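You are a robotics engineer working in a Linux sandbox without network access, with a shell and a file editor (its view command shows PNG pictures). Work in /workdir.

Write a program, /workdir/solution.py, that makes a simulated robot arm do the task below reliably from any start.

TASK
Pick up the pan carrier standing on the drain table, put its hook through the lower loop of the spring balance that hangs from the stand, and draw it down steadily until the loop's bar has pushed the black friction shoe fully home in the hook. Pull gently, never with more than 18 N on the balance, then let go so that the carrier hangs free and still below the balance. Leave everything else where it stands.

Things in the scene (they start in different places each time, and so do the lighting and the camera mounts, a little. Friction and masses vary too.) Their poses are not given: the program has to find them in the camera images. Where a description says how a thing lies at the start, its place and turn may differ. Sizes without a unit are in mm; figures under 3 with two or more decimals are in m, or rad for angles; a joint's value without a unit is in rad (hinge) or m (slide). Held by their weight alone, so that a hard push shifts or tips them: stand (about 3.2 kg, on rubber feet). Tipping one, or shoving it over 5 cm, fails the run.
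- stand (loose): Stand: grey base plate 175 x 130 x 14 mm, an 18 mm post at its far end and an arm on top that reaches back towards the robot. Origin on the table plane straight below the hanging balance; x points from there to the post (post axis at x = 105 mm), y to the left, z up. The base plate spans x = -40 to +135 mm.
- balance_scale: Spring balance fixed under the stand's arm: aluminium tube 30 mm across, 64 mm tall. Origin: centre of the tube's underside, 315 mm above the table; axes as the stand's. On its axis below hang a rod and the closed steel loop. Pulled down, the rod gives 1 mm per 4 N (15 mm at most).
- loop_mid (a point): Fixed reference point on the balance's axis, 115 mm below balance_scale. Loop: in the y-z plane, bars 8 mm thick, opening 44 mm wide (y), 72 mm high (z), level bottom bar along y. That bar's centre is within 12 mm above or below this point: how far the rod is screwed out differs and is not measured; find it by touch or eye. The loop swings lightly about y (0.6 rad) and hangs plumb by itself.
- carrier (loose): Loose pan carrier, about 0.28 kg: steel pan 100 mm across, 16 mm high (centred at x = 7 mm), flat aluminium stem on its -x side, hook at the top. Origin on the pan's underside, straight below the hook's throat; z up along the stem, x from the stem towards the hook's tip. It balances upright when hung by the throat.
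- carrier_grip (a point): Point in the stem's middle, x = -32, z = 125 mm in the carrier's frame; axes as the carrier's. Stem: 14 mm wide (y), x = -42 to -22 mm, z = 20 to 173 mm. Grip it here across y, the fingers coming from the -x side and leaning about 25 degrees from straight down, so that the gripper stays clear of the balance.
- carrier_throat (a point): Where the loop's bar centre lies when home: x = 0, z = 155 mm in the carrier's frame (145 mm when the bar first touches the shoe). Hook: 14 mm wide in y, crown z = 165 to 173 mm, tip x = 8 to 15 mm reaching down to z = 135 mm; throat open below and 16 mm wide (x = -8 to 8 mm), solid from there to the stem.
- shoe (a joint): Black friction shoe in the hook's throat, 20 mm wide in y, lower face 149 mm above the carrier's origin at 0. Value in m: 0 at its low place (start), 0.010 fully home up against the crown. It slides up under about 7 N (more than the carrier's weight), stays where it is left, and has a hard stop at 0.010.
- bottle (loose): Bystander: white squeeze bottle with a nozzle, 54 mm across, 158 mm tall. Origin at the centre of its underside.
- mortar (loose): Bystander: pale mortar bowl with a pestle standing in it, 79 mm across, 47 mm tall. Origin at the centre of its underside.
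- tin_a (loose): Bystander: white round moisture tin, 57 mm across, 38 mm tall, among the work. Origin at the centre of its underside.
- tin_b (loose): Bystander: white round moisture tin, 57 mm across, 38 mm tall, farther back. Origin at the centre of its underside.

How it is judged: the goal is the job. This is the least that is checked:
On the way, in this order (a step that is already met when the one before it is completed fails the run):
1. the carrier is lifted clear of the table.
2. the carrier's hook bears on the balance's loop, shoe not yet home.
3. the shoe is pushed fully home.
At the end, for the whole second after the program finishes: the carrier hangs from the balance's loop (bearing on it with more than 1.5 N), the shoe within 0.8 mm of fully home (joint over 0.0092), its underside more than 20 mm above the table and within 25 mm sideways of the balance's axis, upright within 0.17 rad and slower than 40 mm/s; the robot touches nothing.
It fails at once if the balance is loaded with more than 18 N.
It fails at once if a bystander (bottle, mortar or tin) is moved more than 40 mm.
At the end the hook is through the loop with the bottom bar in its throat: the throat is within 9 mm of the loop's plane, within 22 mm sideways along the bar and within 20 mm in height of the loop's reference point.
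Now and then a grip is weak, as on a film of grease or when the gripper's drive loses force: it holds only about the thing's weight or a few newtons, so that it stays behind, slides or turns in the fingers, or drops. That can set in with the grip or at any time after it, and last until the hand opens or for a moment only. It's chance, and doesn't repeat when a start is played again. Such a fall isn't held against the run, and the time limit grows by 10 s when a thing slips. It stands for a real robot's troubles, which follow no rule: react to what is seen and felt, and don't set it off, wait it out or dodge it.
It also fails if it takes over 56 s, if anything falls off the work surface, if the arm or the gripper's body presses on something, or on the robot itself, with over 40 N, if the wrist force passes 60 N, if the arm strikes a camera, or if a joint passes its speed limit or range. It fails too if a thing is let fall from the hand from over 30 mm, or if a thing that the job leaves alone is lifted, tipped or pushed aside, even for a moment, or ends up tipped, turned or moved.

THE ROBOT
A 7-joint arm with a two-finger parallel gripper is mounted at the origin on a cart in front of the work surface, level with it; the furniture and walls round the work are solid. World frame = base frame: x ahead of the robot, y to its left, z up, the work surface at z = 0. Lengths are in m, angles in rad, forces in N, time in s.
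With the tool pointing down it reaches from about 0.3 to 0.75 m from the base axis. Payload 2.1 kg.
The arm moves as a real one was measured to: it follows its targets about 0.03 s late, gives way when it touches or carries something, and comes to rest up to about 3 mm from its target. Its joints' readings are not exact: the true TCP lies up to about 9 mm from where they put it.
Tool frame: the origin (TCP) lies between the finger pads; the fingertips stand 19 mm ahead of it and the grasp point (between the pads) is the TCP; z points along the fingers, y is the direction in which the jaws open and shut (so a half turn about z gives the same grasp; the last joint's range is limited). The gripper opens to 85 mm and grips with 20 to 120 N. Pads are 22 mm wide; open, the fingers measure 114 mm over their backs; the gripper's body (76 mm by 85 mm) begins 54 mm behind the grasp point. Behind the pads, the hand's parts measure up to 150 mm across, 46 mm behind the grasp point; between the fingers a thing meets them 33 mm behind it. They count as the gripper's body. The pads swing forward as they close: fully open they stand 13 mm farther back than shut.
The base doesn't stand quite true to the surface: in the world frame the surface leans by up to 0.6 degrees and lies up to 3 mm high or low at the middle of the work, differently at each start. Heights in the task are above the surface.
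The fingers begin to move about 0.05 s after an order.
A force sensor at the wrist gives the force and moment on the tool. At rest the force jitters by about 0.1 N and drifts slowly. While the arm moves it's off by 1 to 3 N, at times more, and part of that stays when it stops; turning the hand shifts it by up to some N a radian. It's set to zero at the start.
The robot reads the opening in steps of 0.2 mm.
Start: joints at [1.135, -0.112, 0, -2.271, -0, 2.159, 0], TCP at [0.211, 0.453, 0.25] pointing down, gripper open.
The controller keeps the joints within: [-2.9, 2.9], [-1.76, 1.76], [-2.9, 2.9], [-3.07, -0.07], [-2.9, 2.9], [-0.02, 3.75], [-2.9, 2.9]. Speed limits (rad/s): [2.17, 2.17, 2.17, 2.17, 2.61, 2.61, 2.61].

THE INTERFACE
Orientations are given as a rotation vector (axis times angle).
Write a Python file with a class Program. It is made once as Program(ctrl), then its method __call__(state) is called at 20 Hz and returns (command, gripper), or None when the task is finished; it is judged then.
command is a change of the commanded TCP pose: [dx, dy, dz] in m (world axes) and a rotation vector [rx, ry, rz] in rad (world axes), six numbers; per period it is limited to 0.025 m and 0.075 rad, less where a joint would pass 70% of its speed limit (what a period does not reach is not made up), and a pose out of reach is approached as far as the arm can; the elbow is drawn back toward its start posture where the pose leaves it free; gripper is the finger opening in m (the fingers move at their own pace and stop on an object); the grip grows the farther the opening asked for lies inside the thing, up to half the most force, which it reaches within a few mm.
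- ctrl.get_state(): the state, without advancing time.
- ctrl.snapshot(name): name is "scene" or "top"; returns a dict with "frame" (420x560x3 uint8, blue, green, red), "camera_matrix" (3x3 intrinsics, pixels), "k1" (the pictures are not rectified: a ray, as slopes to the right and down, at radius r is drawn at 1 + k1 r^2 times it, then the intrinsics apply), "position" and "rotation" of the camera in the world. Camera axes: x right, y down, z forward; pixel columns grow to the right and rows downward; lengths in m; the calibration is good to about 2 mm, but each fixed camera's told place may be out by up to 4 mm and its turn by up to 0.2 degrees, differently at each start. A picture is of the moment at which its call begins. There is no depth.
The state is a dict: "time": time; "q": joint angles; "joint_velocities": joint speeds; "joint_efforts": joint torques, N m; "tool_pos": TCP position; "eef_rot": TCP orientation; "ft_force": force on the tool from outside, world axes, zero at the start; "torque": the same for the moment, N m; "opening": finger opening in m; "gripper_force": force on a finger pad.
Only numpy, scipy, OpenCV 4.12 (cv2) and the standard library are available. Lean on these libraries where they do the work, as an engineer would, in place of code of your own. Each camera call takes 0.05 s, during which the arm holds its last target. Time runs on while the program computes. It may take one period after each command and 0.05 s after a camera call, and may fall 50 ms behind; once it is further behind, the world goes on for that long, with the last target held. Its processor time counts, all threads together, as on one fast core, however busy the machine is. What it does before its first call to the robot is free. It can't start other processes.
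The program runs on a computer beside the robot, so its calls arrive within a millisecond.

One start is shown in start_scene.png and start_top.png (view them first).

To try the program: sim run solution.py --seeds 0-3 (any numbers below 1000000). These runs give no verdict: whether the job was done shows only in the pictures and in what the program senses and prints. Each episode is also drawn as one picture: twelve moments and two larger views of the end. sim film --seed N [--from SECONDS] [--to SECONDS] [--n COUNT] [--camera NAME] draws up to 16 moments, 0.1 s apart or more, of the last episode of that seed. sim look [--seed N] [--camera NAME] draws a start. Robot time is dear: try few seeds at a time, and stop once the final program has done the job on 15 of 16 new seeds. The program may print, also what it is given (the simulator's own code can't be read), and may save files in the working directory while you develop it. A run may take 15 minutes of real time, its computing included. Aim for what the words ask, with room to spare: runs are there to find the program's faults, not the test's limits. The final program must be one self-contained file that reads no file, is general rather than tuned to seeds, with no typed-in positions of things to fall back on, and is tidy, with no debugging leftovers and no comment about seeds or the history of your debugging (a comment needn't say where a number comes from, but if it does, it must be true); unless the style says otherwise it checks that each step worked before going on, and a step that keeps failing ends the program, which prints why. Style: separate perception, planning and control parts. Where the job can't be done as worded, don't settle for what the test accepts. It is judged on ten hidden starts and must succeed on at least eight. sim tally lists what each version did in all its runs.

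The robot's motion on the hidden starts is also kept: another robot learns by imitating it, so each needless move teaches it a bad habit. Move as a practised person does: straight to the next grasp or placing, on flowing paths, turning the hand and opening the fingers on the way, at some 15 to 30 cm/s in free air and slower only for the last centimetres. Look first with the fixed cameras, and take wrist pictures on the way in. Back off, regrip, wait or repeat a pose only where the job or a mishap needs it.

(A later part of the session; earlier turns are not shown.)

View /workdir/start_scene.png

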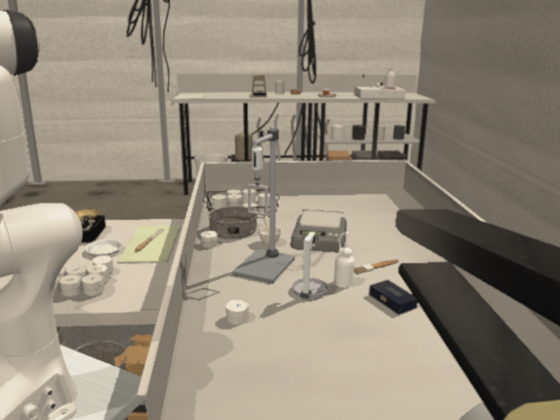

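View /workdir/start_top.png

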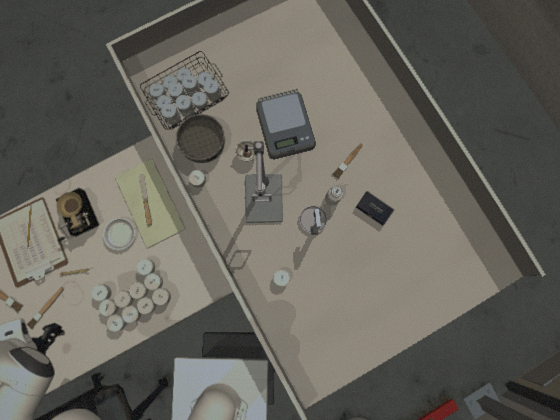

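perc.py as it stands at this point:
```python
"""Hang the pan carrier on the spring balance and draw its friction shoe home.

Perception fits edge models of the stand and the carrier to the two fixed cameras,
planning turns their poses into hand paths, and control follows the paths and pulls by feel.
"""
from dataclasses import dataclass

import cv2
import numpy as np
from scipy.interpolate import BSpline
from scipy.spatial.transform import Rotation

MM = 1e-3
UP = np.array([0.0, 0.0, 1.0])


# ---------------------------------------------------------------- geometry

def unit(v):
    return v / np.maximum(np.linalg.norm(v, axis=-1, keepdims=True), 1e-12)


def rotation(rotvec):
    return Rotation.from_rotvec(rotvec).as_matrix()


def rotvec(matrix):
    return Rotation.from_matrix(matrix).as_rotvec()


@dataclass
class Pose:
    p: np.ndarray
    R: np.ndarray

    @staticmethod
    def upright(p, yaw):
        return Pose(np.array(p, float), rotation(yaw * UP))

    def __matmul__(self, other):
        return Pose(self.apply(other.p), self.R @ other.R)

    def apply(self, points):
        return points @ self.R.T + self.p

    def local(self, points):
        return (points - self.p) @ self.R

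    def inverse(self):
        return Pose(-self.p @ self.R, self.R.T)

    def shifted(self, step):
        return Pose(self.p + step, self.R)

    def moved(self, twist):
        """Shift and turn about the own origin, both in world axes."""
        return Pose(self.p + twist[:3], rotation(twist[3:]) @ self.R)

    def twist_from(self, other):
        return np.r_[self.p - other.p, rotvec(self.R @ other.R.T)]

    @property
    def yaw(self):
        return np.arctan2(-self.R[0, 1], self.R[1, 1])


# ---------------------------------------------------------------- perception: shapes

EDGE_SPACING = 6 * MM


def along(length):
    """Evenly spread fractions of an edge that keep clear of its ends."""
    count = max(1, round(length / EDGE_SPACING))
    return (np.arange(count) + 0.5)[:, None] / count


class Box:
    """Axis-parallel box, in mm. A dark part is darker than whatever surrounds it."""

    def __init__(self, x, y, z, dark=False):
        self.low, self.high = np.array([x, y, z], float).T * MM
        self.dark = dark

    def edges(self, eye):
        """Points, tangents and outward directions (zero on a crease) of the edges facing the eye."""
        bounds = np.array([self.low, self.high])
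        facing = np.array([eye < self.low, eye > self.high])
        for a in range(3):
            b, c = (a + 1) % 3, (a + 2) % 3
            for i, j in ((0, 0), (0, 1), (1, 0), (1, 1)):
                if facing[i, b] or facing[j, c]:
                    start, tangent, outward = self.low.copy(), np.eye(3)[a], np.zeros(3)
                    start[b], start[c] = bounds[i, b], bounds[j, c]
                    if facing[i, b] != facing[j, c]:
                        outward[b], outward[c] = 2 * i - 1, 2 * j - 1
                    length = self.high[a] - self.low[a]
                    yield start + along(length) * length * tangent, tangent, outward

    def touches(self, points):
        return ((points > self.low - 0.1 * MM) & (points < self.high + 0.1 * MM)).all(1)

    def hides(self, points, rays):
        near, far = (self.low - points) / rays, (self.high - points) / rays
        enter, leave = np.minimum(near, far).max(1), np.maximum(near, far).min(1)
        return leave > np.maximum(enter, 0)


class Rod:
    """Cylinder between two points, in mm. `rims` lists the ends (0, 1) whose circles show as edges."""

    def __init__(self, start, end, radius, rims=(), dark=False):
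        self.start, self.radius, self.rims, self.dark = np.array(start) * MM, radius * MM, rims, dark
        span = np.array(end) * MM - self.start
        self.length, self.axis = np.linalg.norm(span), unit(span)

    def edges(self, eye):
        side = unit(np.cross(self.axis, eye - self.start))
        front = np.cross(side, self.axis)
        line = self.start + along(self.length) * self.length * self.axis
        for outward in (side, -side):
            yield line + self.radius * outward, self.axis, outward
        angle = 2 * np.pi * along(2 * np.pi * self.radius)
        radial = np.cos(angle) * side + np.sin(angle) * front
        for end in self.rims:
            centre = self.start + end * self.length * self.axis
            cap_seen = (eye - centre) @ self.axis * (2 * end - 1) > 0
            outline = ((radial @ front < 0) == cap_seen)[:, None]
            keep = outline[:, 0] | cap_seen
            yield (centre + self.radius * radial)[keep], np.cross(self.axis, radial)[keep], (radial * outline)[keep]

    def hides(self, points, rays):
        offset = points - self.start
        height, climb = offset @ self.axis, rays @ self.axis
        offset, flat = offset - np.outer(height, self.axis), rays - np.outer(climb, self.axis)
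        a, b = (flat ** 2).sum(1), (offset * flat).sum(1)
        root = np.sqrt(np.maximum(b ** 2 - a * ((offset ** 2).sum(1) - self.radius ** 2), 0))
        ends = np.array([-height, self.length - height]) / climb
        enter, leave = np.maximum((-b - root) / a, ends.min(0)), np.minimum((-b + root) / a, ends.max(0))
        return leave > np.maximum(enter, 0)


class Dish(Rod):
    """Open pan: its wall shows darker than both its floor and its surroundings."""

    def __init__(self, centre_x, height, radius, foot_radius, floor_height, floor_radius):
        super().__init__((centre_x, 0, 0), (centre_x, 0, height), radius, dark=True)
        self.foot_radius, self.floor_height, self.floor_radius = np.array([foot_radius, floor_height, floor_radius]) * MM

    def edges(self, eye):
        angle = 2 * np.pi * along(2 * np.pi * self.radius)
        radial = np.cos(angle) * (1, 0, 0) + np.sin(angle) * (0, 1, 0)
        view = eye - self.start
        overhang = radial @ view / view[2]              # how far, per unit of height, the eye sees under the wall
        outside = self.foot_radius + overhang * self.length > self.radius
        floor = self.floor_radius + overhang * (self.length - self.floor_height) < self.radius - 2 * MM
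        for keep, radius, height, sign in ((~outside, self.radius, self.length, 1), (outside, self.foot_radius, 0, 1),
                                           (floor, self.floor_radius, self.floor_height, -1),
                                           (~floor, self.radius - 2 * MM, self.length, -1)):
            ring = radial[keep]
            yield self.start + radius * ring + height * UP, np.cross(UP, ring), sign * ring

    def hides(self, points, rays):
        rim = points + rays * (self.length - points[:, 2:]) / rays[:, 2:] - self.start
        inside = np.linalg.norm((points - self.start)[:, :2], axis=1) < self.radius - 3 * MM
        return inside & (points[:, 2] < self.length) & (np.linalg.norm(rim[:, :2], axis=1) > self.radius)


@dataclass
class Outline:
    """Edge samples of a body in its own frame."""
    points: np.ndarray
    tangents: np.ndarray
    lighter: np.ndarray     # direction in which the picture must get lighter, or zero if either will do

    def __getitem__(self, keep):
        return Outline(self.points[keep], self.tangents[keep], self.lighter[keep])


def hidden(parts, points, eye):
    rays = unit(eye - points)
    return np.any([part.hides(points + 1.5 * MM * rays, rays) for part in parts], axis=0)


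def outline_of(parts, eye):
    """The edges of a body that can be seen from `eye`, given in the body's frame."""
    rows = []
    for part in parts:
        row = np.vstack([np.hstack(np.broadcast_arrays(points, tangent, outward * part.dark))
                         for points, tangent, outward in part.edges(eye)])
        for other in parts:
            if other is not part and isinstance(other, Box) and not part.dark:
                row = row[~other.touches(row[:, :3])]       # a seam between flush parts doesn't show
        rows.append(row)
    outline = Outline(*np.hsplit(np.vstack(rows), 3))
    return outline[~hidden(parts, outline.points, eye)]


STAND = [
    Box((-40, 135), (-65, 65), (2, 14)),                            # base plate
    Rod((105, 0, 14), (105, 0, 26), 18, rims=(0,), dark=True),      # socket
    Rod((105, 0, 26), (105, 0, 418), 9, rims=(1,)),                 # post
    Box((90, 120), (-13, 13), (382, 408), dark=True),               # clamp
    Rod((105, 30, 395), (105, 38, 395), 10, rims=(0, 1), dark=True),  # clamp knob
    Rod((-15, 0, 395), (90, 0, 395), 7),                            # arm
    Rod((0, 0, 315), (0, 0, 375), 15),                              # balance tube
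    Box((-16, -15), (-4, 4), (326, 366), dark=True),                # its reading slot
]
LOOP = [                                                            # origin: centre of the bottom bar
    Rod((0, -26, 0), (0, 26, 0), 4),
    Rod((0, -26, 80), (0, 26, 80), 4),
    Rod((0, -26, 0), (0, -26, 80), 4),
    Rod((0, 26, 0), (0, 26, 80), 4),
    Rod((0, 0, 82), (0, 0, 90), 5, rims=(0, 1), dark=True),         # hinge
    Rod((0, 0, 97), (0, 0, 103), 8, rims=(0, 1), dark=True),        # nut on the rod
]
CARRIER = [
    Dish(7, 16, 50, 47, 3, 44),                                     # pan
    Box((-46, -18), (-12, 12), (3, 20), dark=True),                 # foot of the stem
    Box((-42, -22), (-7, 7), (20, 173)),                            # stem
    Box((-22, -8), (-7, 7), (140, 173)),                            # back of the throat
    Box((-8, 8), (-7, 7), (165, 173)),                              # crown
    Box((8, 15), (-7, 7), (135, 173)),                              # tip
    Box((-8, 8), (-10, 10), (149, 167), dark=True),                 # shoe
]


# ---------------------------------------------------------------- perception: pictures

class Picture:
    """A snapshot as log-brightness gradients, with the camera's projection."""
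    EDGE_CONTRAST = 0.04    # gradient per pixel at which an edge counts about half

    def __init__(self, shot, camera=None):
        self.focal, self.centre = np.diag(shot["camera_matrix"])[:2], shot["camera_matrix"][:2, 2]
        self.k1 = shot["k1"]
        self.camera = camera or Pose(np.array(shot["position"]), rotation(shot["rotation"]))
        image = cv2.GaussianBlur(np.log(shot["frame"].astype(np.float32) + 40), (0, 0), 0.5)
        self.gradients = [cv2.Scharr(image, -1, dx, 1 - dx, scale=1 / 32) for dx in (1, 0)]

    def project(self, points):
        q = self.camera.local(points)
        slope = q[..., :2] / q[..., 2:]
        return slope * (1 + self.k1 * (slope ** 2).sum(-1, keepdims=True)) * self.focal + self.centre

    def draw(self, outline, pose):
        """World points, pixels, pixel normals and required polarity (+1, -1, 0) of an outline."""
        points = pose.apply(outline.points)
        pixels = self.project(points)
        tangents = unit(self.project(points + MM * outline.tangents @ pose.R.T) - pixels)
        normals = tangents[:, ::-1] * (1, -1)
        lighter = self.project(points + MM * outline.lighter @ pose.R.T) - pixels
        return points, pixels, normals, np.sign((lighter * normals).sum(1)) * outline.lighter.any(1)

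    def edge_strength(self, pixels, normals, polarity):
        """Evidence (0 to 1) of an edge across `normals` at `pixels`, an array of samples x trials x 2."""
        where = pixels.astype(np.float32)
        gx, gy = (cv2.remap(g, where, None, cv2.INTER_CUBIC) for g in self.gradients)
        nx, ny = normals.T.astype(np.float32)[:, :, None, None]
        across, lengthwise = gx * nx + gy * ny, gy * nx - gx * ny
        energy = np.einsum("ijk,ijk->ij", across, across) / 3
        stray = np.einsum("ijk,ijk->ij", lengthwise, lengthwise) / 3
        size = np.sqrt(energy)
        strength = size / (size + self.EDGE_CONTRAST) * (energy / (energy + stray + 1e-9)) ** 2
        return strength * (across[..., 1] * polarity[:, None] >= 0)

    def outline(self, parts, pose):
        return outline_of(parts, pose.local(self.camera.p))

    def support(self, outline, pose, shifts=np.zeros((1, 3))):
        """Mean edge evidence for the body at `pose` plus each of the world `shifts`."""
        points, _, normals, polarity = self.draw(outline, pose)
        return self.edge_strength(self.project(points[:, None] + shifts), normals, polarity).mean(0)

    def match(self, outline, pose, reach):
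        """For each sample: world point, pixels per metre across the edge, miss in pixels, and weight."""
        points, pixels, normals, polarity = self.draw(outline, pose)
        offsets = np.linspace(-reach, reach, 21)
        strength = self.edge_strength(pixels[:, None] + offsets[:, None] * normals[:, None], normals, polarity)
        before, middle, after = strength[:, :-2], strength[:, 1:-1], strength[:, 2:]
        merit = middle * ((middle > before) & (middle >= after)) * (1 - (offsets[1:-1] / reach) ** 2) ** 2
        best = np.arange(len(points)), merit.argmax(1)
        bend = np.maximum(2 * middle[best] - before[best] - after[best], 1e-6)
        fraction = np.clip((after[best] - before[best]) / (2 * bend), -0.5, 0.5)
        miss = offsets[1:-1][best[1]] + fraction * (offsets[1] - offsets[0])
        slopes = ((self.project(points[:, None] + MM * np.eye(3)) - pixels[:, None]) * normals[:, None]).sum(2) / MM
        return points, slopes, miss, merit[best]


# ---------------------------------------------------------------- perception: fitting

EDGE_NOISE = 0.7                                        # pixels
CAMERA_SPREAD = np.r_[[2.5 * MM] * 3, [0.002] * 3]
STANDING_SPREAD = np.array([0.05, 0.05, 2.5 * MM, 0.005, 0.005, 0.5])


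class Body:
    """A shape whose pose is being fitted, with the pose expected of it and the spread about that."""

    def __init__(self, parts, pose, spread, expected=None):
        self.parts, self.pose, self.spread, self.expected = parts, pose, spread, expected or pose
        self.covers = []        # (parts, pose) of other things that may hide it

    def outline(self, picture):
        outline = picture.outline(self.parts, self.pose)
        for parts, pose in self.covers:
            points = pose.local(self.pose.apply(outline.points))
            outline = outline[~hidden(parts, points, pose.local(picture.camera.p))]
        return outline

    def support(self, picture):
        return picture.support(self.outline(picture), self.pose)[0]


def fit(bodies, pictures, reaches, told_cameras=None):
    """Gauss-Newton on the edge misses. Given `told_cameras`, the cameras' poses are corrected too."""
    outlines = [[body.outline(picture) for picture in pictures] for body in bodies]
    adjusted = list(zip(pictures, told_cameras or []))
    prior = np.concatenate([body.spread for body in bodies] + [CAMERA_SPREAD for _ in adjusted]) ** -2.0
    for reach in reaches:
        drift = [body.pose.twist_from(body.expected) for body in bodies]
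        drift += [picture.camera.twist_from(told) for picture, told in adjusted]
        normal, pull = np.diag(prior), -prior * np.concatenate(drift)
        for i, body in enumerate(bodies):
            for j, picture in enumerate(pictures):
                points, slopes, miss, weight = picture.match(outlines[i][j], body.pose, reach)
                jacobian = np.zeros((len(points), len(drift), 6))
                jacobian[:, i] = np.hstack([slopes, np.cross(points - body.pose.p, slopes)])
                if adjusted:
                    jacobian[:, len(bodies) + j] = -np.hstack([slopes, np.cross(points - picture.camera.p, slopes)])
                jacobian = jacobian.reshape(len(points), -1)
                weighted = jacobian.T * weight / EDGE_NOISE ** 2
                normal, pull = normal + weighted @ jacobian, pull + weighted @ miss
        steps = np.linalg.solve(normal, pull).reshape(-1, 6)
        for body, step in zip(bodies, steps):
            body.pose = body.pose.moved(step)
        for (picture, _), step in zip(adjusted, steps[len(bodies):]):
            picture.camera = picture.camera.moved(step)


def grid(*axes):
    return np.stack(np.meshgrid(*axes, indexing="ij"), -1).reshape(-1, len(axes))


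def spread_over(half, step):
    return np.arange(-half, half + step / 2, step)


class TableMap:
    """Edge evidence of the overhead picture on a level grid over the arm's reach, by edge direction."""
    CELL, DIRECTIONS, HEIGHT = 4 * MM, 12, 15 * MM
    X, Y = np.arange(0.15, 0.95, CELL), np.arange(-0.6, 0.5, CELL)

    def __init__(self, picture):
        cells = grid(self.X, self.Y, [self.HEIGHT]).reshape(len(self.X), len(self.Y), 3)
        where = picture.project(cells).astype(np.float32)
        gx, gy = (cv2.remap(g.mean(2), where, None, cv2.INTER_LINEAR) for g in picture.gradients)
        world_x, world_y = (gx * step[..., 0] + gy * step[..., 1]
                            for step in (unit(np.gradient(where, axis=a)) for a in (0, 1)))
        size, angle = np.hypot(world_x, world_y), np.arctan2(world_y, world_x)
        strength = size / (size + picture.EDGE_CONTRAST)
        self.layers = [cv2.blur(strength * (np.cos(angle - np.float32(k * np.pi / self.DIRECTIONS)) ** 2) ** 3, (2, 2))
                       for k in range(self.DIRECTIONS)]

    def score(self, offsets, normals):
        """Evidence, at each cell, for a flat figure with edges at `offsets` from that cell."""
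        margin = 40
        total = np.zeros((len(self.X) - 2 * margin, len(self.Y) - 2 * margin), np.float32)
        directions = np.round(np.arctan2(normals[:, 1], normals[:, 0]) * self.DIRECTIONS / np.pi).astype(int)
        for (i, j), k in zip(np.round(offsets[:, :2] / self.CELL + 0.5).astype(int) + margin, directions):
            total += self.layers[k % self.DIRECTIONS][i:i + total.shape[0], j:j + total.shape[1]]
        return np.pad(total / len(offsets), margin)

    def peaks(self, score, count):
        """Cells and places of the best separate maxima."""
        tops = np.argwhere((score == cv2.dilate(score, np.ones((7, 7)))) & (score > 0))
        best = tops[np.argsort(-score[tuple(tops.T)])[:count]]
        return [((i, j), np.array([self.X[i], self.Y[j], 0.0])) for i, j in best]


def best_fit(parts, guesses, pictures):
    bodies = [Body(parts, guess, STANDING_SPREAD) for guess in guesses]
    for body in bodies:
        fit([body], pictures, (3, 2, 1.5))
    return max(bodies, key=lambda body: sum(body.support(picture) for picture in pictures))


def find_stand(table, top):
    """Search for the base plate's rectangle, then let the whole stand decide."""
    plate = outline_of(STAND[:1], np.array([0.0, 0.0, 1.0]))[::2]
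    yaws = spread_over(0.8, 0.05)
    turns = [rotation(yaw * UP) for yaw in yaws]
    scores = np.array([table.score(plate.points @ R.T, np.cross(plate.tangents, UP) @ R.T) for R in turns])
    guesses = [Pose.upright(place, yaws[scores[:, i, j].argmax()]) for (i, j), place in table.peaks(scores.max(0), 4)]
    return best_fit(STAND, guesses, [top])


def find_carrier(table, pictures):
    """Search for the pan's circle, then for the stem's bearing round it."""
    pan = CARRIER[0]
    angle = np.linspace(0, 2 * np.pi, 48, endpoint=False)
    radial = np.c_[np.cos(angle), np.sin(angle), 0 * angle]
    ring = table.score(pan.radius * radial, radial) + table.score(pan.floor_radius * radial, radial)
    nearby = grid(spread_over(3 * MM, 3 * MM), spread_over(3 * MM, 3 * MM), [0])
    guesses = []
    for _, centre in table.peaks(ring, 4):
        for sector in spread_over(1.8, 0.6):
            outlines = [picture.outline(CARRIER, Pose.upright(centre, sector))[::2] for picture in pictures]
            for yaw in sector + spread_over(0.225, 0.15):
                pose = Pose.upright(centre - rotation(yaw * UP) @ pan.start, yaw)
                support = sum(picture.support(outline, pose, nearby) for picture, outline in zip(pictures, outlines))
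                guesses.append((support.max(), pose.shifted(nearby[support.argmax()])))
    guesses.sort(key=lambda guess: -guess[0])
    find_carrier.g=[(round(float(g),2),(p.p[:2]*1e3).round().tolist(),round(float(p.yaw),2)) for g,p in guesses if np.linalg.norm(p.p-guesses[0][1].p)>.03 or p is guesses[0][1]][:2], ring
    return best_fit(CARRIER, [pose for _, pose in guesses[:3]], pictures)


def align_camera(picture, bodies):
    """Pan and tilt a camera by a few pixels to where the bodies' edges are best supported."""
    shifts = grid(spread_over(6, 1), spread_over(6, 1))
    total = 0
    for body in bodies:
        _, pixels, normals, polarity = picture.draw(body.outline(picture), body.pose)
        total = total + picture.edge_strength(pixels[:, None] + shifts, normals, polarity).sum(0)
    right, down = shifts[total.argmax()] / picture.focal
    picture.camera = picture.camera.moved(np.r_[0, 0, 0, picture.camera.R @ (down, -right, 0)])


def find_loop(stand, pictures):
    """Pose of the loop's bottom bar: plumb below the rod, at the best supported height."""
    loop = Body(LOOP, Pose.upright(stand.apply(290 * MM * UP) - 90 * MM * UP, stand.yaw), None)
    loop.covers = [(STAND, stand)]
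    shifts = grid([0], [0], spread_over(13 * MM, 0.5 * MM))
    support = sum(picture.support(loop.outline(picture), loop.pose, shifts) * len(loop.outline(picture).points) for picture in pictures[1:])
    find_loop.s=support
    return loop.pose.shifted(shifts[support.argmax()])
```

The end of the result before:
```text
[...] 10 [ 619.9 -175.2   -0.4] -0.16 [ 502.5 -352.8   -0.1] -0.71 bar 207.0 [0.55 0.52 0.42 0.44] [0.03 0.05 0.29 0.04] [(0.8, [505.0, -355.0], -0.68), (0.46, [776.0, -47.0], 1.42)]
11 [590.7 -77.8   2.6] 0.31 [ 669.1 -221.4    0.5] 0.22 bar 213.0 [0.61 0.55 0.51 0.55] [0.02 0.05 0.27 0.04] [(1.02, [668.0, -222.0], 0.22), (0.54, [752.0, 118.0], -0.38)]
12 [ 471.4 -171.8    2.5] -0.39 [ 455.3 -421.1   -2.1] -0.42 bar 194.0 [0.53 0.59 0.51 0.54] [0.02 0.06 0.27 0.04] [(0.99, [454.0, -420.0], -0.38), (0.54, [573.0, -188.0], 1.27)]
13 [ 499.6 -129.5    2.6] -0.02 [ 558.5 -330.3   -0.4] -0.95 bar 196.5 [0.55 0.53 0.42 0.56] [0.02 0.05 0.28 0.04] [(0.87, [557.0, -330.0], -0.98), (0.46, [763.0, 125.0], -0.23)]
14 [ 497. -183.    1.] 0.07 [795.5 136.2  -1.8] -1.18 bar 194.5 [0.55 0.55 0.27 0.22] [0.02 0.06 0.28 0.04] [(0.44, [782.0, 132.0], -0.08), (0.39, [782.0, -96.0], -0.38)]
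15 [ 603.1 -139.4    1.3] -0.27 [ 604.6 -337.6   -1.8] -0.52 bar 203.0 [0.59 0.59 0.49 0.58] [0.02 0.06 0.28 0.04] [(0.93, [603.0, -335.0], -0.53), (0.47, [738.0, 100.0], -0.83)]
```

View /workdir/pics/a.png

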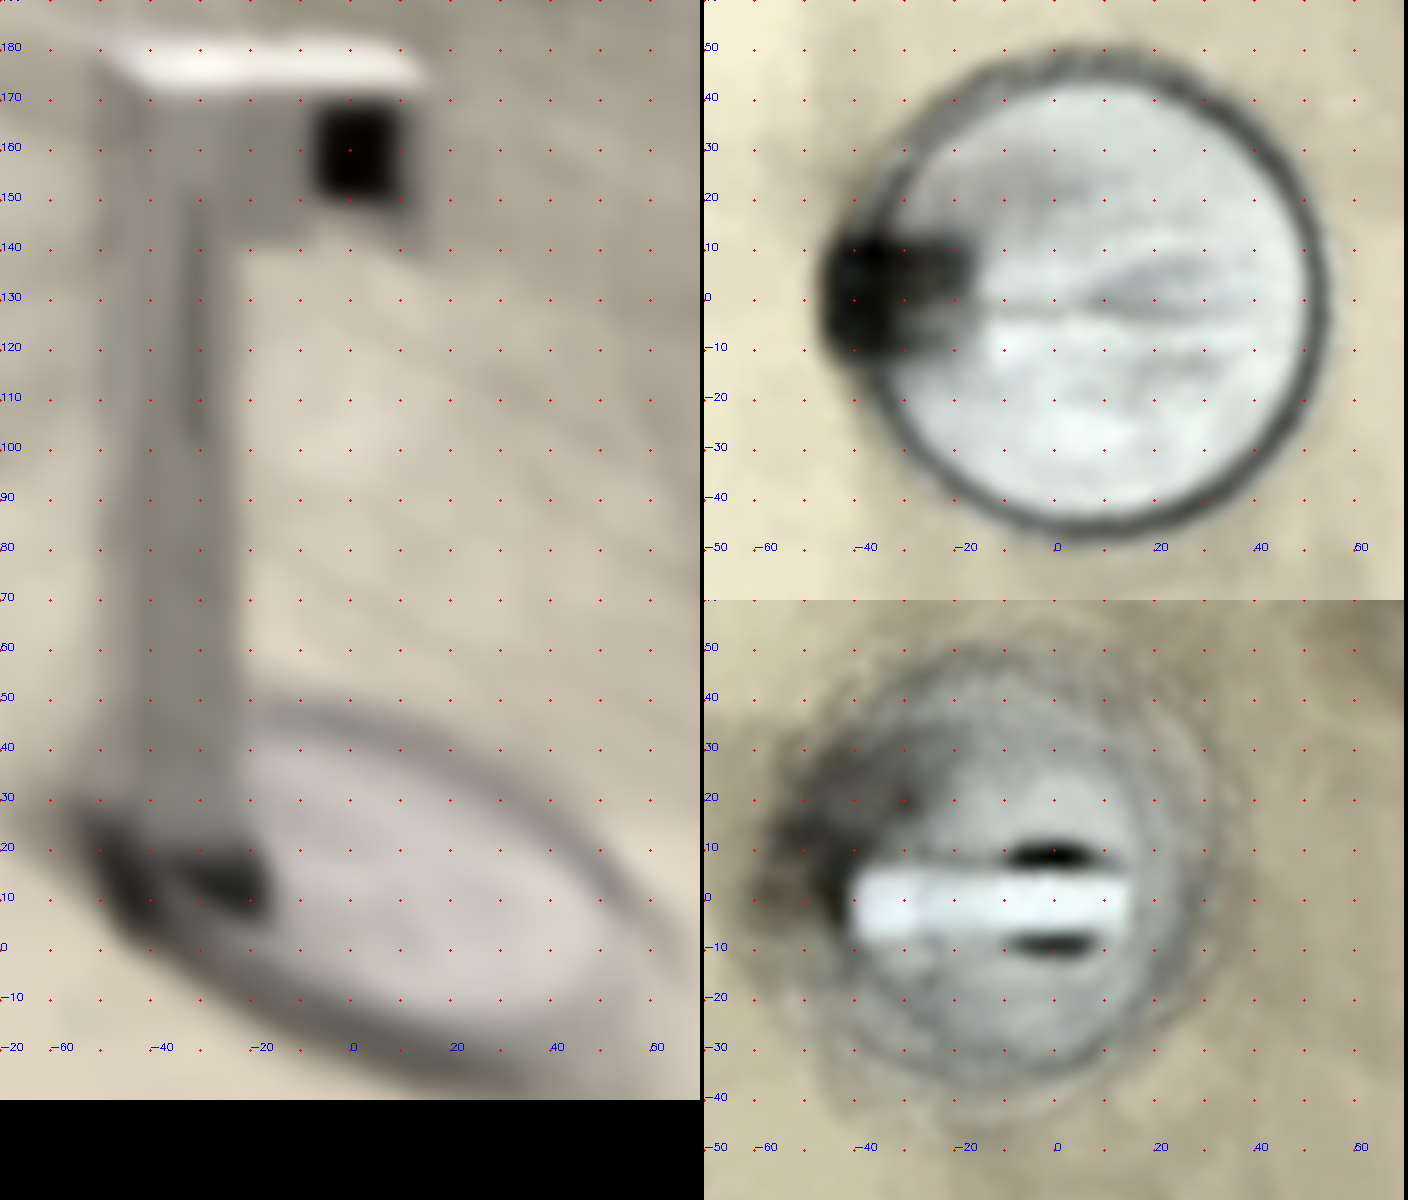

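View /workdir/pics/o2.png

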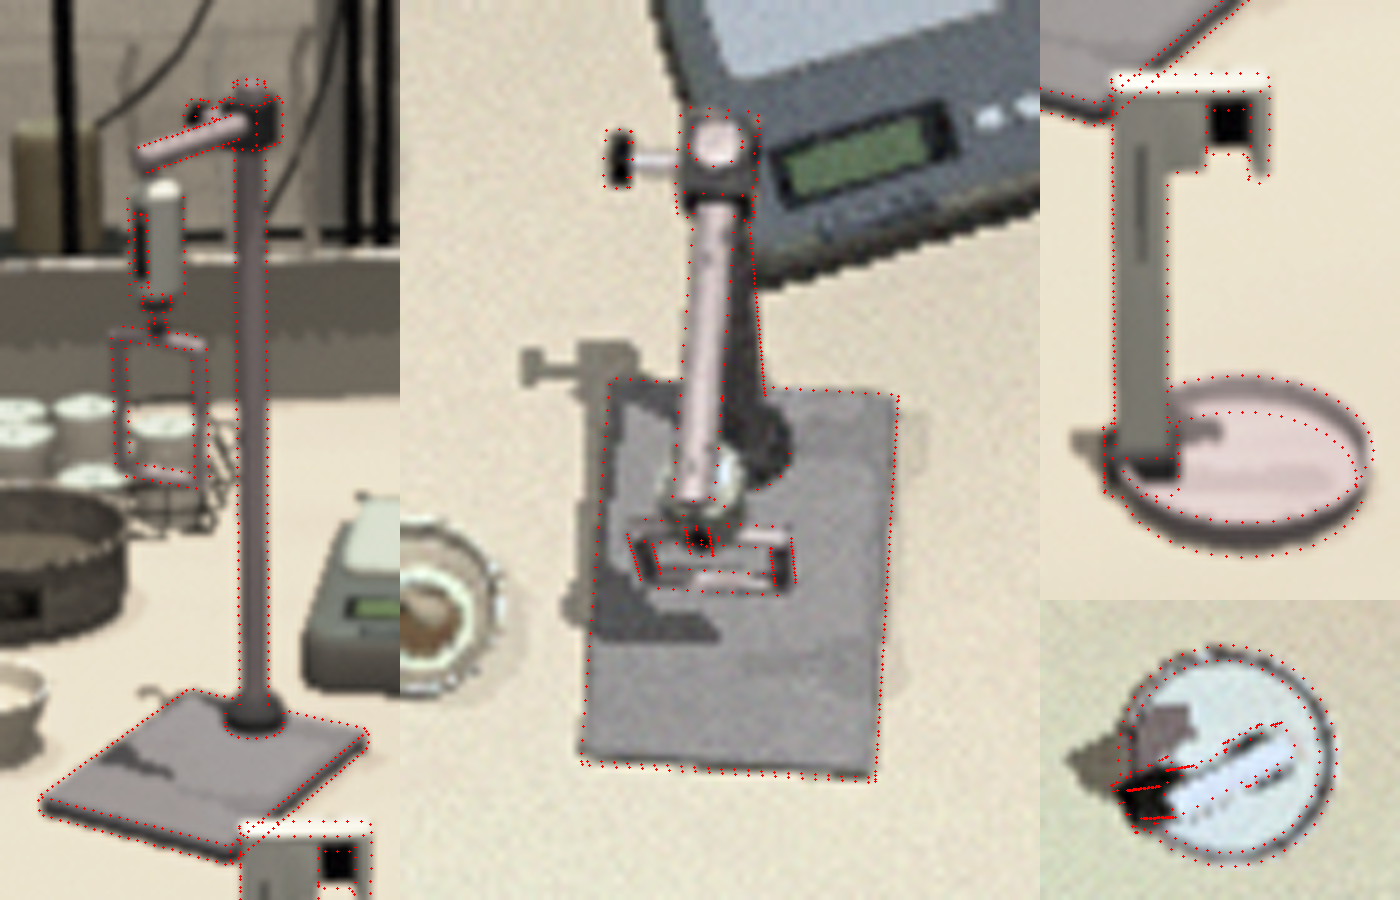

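```bash
cd /workdir; cat > t3.py <<'E'
from perc import *
import pickle,glob
np.set_printoptions(suppress=True,linewidth=200,precision=2)
fs=sorted(glob.glob('data/*.pkl')); F=pickle.load(open('fits.pk','rb'))
ims=[]
for k in (1,14,2,9):
    d=pickle.load(open(fs[k],'rb')); top=Picture(d['top'][0]); sc=Picture(d['scene'][0]); tm=TableMap(top)
    find_carrier(tm,[top]); r=find_carrier.g[1]; print(k,find_carrier.g[0],[(p[:2],r[c]) for c,p in tm.peaks(r,8)])
    ims.append(cv2.resize((r/r.max()*255).astype(np.uint8)[::-1,::-1],None,fx=2,fy=2))
cv2.imwrite('pics/a.png',np.vstack([np.hstack(ims[:2]),np.hstack(ims[2:])]))
# radial profile of the ring, top view
for k in (0,5,11,13):
    d=pickle.load(open(fs[k],'rb')); top=Picture(d['top'][0],F[k][3]); b=Body(CARRIER,F[k][1],STANDING_SPREAD); fit([b],[top],(3,2,2,2,2))
    a=np.linspace(-1.5,1.5,60)[:,None]; rr=np.arange(36,60,1.5)[None]
    P=np.stack([7+rr*np.cos(a),rr*np.sin(a),0*a*rr+12],-1)*MM
    print(cv2.remap(d['top'][0]['frame'][...,1].astype(np.float32),top.project(b.pose.apply(P)).astype(np.float32),None,1).mean(0).round())
print(rr)
E
python3 t3.py
```

View /workdir/pics/a.png

```text
1 [(0.33, [675.0, -160.0], 1.27), (0.28, [752.0, 115.0], -0.38)] [(array([0.76, 0.11]), np.float32(0.6946746)), (array([ 0.67, -0.16]), np.float32(0.56344444)), (array([0.34, 0.26]), np.float32(0.5262996)), (array([0.35, 0.28]), np.float32(0.52292025)), (array([0.39, 0.24]), np.float32(0.5208028)), (array([0.31, 0.33]), np.float32(0.5008614)), (array([0.31, 0.31]), np.float32(0.49363697)), (array([0.36, 0.34]), np.float32(0.47621697))]
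14 [(0.28, [782.0, 129.0], -0.08), (0.21, [328.0, -32.0], -1.88)] [(array([ 0.79, -0.1 ]), np.float32(0.58515507)), (array([0.79, 0.11]), np.float32(0.5371832)), (array([0.79, 0.13]), np.float32(0.508317)), (array([ 0.33, -0.04]), np.float32(0.49995908)), (array([ 0.61, -0.15]), np.float32(0.483169)), (array([0.37, 0.22]), np.float32(0.48017457)), (array([0.31, 0.3 ]), np.float32(0.47555548)), (array([0.34, 0.26]), np.float32(0.46746582))]
2 [(0.45, [397.0, -370.0], -0.83), (0.28, [732.0, 101.0], -0.23)] [(array([ 0.4 , -0.37]), np.float32(0.8577397)), (array([ 0.71, -0.01]), np.float32(0.7013638)), (array([0.74, 0.1 ]), np.float32(0.54631)), (array([ 0.78, -0.13]), np.float32(0.53381157)), (array([ 0.73, -0.12]), np.float32(0.50115633)), (array([0.79, 0.12]), np.float32(0.49132782)), (array([ 0.33, -0.03]), np.float32(0.47270626)), (array([0.39, 0.26]), np.float32(0.4586192))]
9 [(0.39, [516.0, -224.0], -1.28), (0.32, [641.0, -330.0], 0.82)] [(array([ 0.52, -0.23]), np.float32(0.81465805)), (array([ 0.65, -0.33]), np.float32(0.6254628)), (array([0.37, 0.22]), np.float32(0.603454)), (array([ 0.75, -0.12]), np.float32(0.5655161)), (array([ 0.66, -0.1 ]), np.float32(0.5395049)), (array([0.42, 0.26]), np.float32(0.50775874)), (array([0.33, 0.28]), np.float32(0.49400946)), (array([0.78, 0.12]), np.float32(0.49291223))]
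[131. 131. 131. 129. 124. 116. 104.  95.  95. 106. 120. 128. 132. 132. 132. 132.]
[117. 118. 118. 117. 114. 108. 103. 100. 101. 106. 112. 120. 128. 133. 136. 138.]
[151. 151. 150. 149. 141. 125. 103.  91.  97. 114. 128. 135. 136. 136. 136. 136.]
[137. 138. 138. 137. 130. 116. 100.  92.  95. 109. 120. 124. 125. 125. 125. 125.]
[[36.  37.5 39.  40.5 42.  43.5 45.  46.5 48.  49.5 51.  52.5 54.  55.5 57.  58.5]]
```

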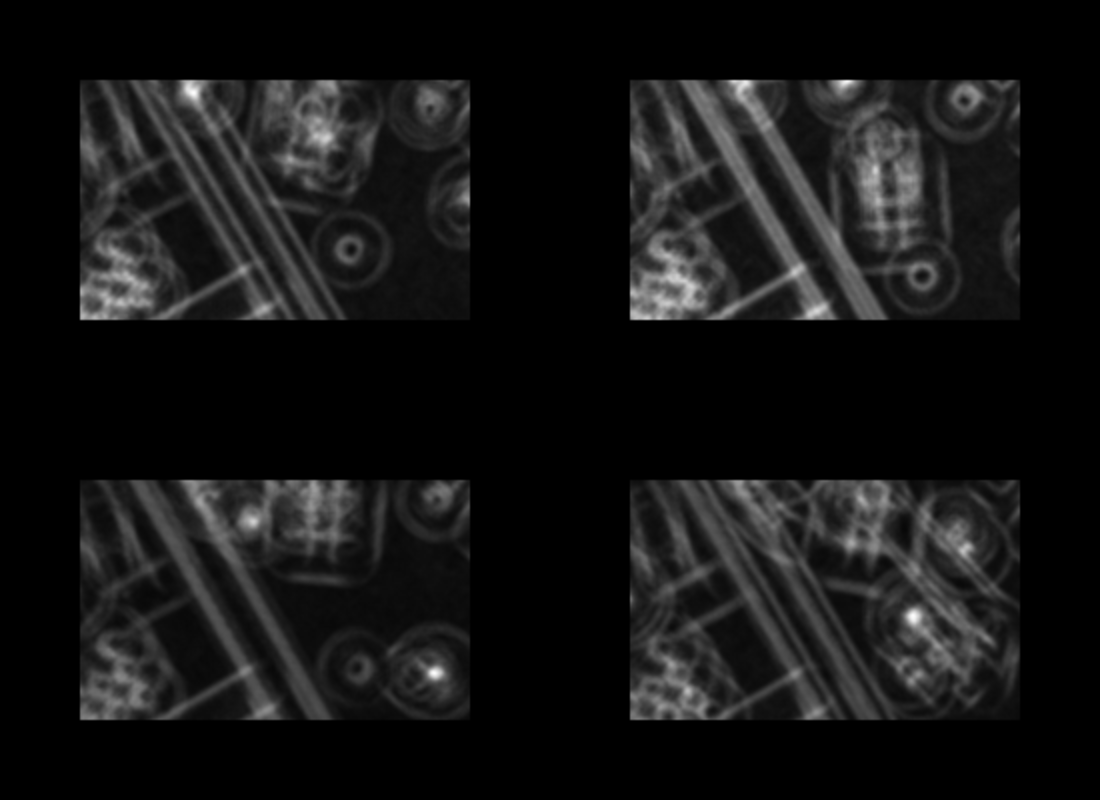

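```bash
cd /workdir; sed -i 's/X, Y = np.arange(0.15, 0.95, CELL), np.arange(-0.6, 0.5, CELL)/X, Y = np.arange(0.08, 0.98, CELL), np.arange(-0.84, 0.48, CELL)/; s/^EDGE_NOISE = 0.7 /EDGE_NOISE = 1.2 /' perc.py; OMP_NUM_THREADS=1 python3 t1.py
cat > t4.py <<'E'
from perc import *
import perc,pickle,glob
np.set_printoptions(suppress=True,linewidth=200,precision=2)
fs=sorted(glob.glob('data/*.pkl')); F=pickle.load(open('fits.pk','rb'))
D=[pickle.load(open(f,'rb')) for f in fs]
P=dict(pz=2,sr=18,pt=418,cx=15,cy=13,cz=395,ch=13,k0=30,k1=38,kr=10,ar=7,s0=326,s1=366,sw=4,sx=15.5,
  foot=47,fh=3,fr=44,fx=14,fy=12,fz=20,bz=140,st=167)
def models(p):
    g=type('g',(),p)
    S=[Box((-40,135),(-65,65),(g.pz,14)),Rod((105,0,14),(105,0,26),g.sr,rims=(0,),dark=True),Rod((105,0,26),(105,0,g.pt),9,rims=(1,)),
     Box((105-g.cx,105+g.cx),(-g.cy,g.cy),(g.cz-g.ch,g.cz+g.ch),dark=True),Rod((105,g.k0,g.cz),(105,g.k1,g.cz),g.kr,rims=(0,1),dark=True),
     Rod((-15,0,g.cz),(105-g.cx,0,g.cz),g.ar),Rod((0,0,315),(0,0,375),15),Box((-g.sx-.5,-g.sx+.5),(-g.sw,g.sw),(g.s0,g.s1),dark=True)]
    C=[Dish(7,16,50,g.foot,g.fh,g.fr),Box((-32-g.fx,-32+g.fx),(-g.fy,g.fy),(3,g.fz),dark=True),Box((-42,-22),(-7,7),(g.fz,173)),Box((-22,-8),(-7,7),(g.bz,173)),
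     Box((-8,8),(-7,7),(165,173)),Box((8,15),(-7,7),(135,173)),Box((-8,8),(-10,10),(149,g.st),dark=True)]
    return S,C
pics=[[Picture(d['top'][0],f[3]),Picture(d['scene'][0],f[4])] for d,f in zip(D,F)]
poses=[[[f[b]]*2 for b in (0,1)] for f in F]
sp=np.array([2e-3,2e-3,2e-3,.004,.004,.04])
def refit():
    M=models(P)
    for k in range(len(F)):
        for b in (0,1):
            for v in (0,1):
                B=Body(M[b],poses[k][b][v],sp,F[k][b]); fit([B],[pics[k][v]],(2.5,2,1.5,1.5)); poses[k][b][v]=B.pose
def score(p,b):
    M=models(p)[b]
    return np.mean([pics[k][v].support(pics[k][v].outline(M,poses[k][b][v]),poses[k][b][v])[0] for k in range(len(F)) for v in (0,1)])
for it in range(3):
    refit()
    for i,n in enumerate(P):
        b=int(i>=15); ds=np.array([-2,-1,0,1,2])*(1 if it<2 else .5); s=[score({**P,n:P[n]+d},b) for d in ds]
        P[n]+=float(ds[np.argmax(s)])
    print(P,score(P,0),score(P,1))
for k in range(len(F)): print(k,[(poses[k][b][v].twist_from(F[k][b])[[0,1,2,5]]*1e3).round(1) for b in (0,1) for v in (0,1)])
E
python3 t4.py
```

```text
0 [623.7 -50.4   0.3] 0.23 [ 464.8 -316.5   -0.4] -0.49 bar 201.0 [0.58 0.52 0.44 0.51] [0.03 0.07 0.27 0.04] [(0.8, [460.0, -316.0], -0.38), (0.5, [776.0, 128.0], -0.83)]
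1 [241.9 -61.9  -2.4] 0.52 [ 670.2 -160.3    1.4] 1.33 bar 212.0 [0.35 0.07 0.32 0.14] [0.03 0.05 0.25 0.04] [(0.45, [669.0, -159.0], 1.12), (0.41, [754.0, 112.0], -0.38)]
2 [ 677.3 -147.    -0.3] -0.08 [ 402.1 -369.4   -1.3] -0.93 bar 213.0 [0.59 0.59 0.46 0.58] [0.02 0.06 0.25 0.04] [(1.0, [399.0, -370.0], -0.83), (0.44, [697.0, -509.0], -1.88)]
3 [ 605.4 -178.6    1.4] -0.22 [ 507.7 -394.1   -0.9] -0.86 bar 193.0 [0.56 0.58 0.4  0.53] [0.02 0.06 0.27 0.04] [(0.92, [506.0, -394.0], -0.83), (0.44, [798.0, -94.0], -0.38)]
4 [559.3 -93.2   1.6] -0.26 [ 491.  -293.     0.6] -0.11 bar 204.0 [0.55 0.51 0.41 0.41] [0.02 0.06 0.27 0.04] [(0.76, [488.0, -291.0], -0.08), (0.45, [754.0, -120.0], -0.53)]
5 [ 600.2 -139.     0.8] 0.24 [ 495.8 -374.5   -0.3] -0.17 bar 203.0 [0.59 0.49 0.47 0.46] [0.02 0.06 0.27 0.04] [(0.88, [493.0, -374.0], -0.23), (0.47, [681.0, -102.0], 0.97)]
6 [ 528.5 -103.     1. ] -0.06 [ 598.6 -285.3   -0.3] -0.7 bar 210.5 [0.61 0.55 0.49 0.5 ] [0.03 0.06 0.27 0.04] [(0.82, [594.0, -286.0], -0.83), (0.58, [782.0, 120.0], -0.83)]
7 [ 634.9 -188.6   -0.7] -0.36 [ 564.3 -337.8    1.3] -0.52 bar 193.5 [0.5  0.51 0.46 0.49] [0.02 0.06 0.26 0.04] [(0.81, [562.0, -339.0], -0.68), (0.52, [776.0, 125.0], -0.23)]
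8 [658.4 -37.4   0.3] -0.01 [ 448.7 -356.4   -1.2] -0.48 bar 191.5 [0.59 0.55 0.42 0.57] [0.02 0.06 0.27 0.04] [(0.98, [449.0, -355.0], -0.53), (0.51, [753.0, 124.0], -0.08)]
9 [ 654.9 -127.3   -0.7] -0.18 [ 514.2 -221.7   -0.3] -0.9 bar 192.5 [0.54 0.45 0.36 0.45] [0.02 0.06 0.27 0.04] [(0.81, [514.0, -220.0], -0.83), (0.44, [685.0, -509.0], -1.88)]
10 [ 620.4 -175.2    0.1] -0.16 [ 503.1 -352.4   -1. ] -0.67 bar 207.0 [0.55 0.52 0.41 0.43] [0.02 0.06 0.27 0.04] [(0.82, [504.0, -352.0], -0.68), (0.46, [781.0, -48.0], 1.27)]
11 [591.4 -76.9   1.5] 0.31 [ 669.9 -220.8   -0.5] 0.22 bar 213.0 [0.57 0.55 0.52 0.55] [0.03 0.06 0.26 0.04] [(1.03, [669.0, -222.0], 0.22), (0.56, [750.0, 118.0], -0.38)]
12 [ 470.6 -172.     1.4] -0.39 [ 454.5 -421.5   -2.8] -0.42 bar 194.0 [0.52 0.59 0.51 0.54] [0.03 0.06 0.27 0.04] [(1.0, [453.0, -420.0], -0.38), (0.54, [750.0, 118.0], 0.07)]
13 [ 499.1 -129.7    2.1] -0.02 [ 557.7 -330.6   -0.3] -0.95 bar 197.5 [0.54 0.53 0.42 0.56] [0.03 0.06 0.28 0.04] [(0.88, [555.0, -330.0], -0.98), (0.5, [777.0, 126.0], -0.23)]
14 [ 494.7 -183.5   -0.4] 0.07 [ 455.9 -501.8   -1.8] -0.67 bar 194.0 [0.53 0.55 0.48 0.35] [0.03 0.06 0.27 0.04] [(0.81, [455.0, -501.0], -0.68), (0.47, [790.0, 133.0], -0.68)]
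15 [ 602.6 -139.5    0.6] -0.27 [ 603.8 -337.9   -2.1] -0.51 bar 202.5 [0.59 0.59 0.49 0.58] [0.03 0.06 0.27 0.04] [(0.86, [601.0, -335.0], -0.53), (0.48, [691.0, -508.0], -1.88)]
{'pz': 2.0, 'sr': 19.0, 'pt': 417.0, 'cx': 14.0, 'cy': 13.0, 'cz': 395.0, 'ch': 14.0, 'k0': 30.0, 'k1': 38.0, 'kr': 8.0, 'ar': 5.0, 's0': 328.0, 's1': 367.0, 'sw': 4.0, 'sx': 13.5, 'foot': 49.0, 'fh': 5.0, 'fr': 43.0, 'fx': 13.0, 'fy': 11.0, 'fz': 21.0, 'bz': 141.0, 'st': 169.0} 0.55619556 0.4748816
{'pz': 2.0, 'sr': 19.0, 'pt': 418.0, 'cx': 14.0, 'cy': 13.0, 'cz': 395.0, 'ch': 14.0, 'k0': 30.0, 'k1': 38.0, 'kr': 6.0, 'ar': 4.0, 's0': 330.0, 's1': 368.0, 'sw': 4.0, 'sx': 13.5, 'foot': 50.0, 'fh': 7.0, 'fr': 43.0, 'fx': 13.0, 'fy': 11.0, 'fz': 23.0, 'bz': 141.0, 'st': 169.0} 0.56544864 0.48117185
{'pz': 2.0, 'sr': 19.0, 'pt': 418.0, 'cx': 14.5, 'cy': 12.5, 'cz': 395.0, 'ch': 14.0, 'k0': 30.5, 'k1': 38.0, 'kr': 6.0, 'ar': 4.0, 's0': 329.5, 's1': 369.0, 'sw': 4.0, 'sx': 13.5, 'foot': 50.0, 'fh': 8.0, 'fr': 42.5, 'fx': 12.5, 'fy': 12.0, 'fz': 23.5, 'bz': 140.5, 'st': 169.0} 0.5682606 0.48527473
0 [array([-0.3,  0. ,  0.9, -3.1]), array([-0.6,  0.5,  0.7, -8.5]), array([ 0.2, -0.1,  0.2, 29. ]), array([  1.,  -0.,   1., -35.])]
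1 [array([ 0.2,  0.2,  0. , -0.5]), array([ 0.5, -0.6, -0.5, -4.2]), array([-0.5,  0.4, -0.1,  7.5]), array([ 0.7,  1.8,  2.9, -8. ])]
2 [array([-0.2,  0.1,  0.6,  0.9]), array([-0.2,  0.2,  0.6, -3.1]), array([ 0. ,  0.1, -0. , 27.6]), array([  0.7,  -0.3,  -0.1, -31.2])]
3 [array([-0. ,  0. ,  1.1, -5.7]), array([-1. , -0. ,  0.8, -6.9]), array([ 0.1,  0.6,  0.1, 12.1]), array([ 0.6, -0.2,  0.4, -5.7])]
4 [array([-0.1,  0.2,  0.6, -1.1]), array([ -0.8,   0.3,   0.7, -10.3]), array([ 0. , -0. ,  0.2, -5.3]), array([ 0.2, -0.3, -0.1, -6.2])]
5 [array([-0.1, -0.1,  0.7,  2.5]), array([-0.1, -0. ,  0.2, -0.1]), array([ -0.3,   0. ,   0.2, -22.8]), array([ 0. , -0.2, -0.4,  5.5])]
6 [array([ 0. ,  0.2,  1.2, -8.6]), array([-0.8,  0.1,  0.6, -7.4]), array([-0.1,  0.6, -0.2,  7.4]), array([ 0.5,  0.1,  0.5, 17.2])]
7 [array([ 0. ,  0.7,  0.1, -7.9]), array([-0.3, -0.5,  0.3, -0.7]), array([-0.2, -0.5, -0.2, 31.2]), array([-0. ,  0.4,  0. , 26.9])]
8 [array([ 0.1, -0.3,  0.3, -3.4]), array([-1. , -0.2,  1.1, -6.3]), array([ 0.1,  0. ,  0.1, 25.6]), array([  0.1,  -0.6,   0.1, -21.8])]
9 [array([ -0.1,   0.8,   0.8, -18. ]), array([ -0.1,   1. ,   0.4, -15.5]), array([ 0.1,  0.3, -0. , 10. ]), array([-0.5, -0.2, -0.7, -3.4])]
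10 [array([-0.2,  0.9,  0.1, -7.2]), array([ 0.6, -0. , -0.7,  3. ]), array([ 0.4, -0.5,  0.1,  2.7]), array([  0. ,   0.5,   0.1, -13.6])]
11 [array([ 0.3, -0.4,  1.2,  2.5]), array([-0.7, -0.3,  0.5,  2.6]), array([ -0.7,  -0.1,  -0. , -20.9]), array([ 0.5,  0. ,  0.4, 35.9])]
12 [array([ 0.3,  0.5,  0.9, -2.4]), array([-1.6, -0.8,  1.4, -2. ]), array([ 0.3, -0.1,  0.1,  0.8]), array([-0. , -0. , -0.2,  4.2])]
13 [array([ -0.2,   0.3,   0.7, -11.5]), array([-0.5,  0.3,  0.5, -7.3]), array([ 0.1,  0.4, -0.1, 17.9]), array([  0.6,   0.1,   0.6, -10.2])]
14 [array([ 0.1, -0.7,  0.8,  5.6]), array([ 0.4, -0. ,  0. , -0.6]), array([ 0.1, -0. , -0.1, -0.2]), array([ 0.2, -0.2, -0.1, -3.1])]
15 [array([-0.4,  0.5,  0.8, -5. ]), array([-0.8,  0.1,  1.1, -9.1]), array([ 0.6, -0.4, -0. ,  1.7]), array([0.4, 0.3, 0.3, 4.1])]
```

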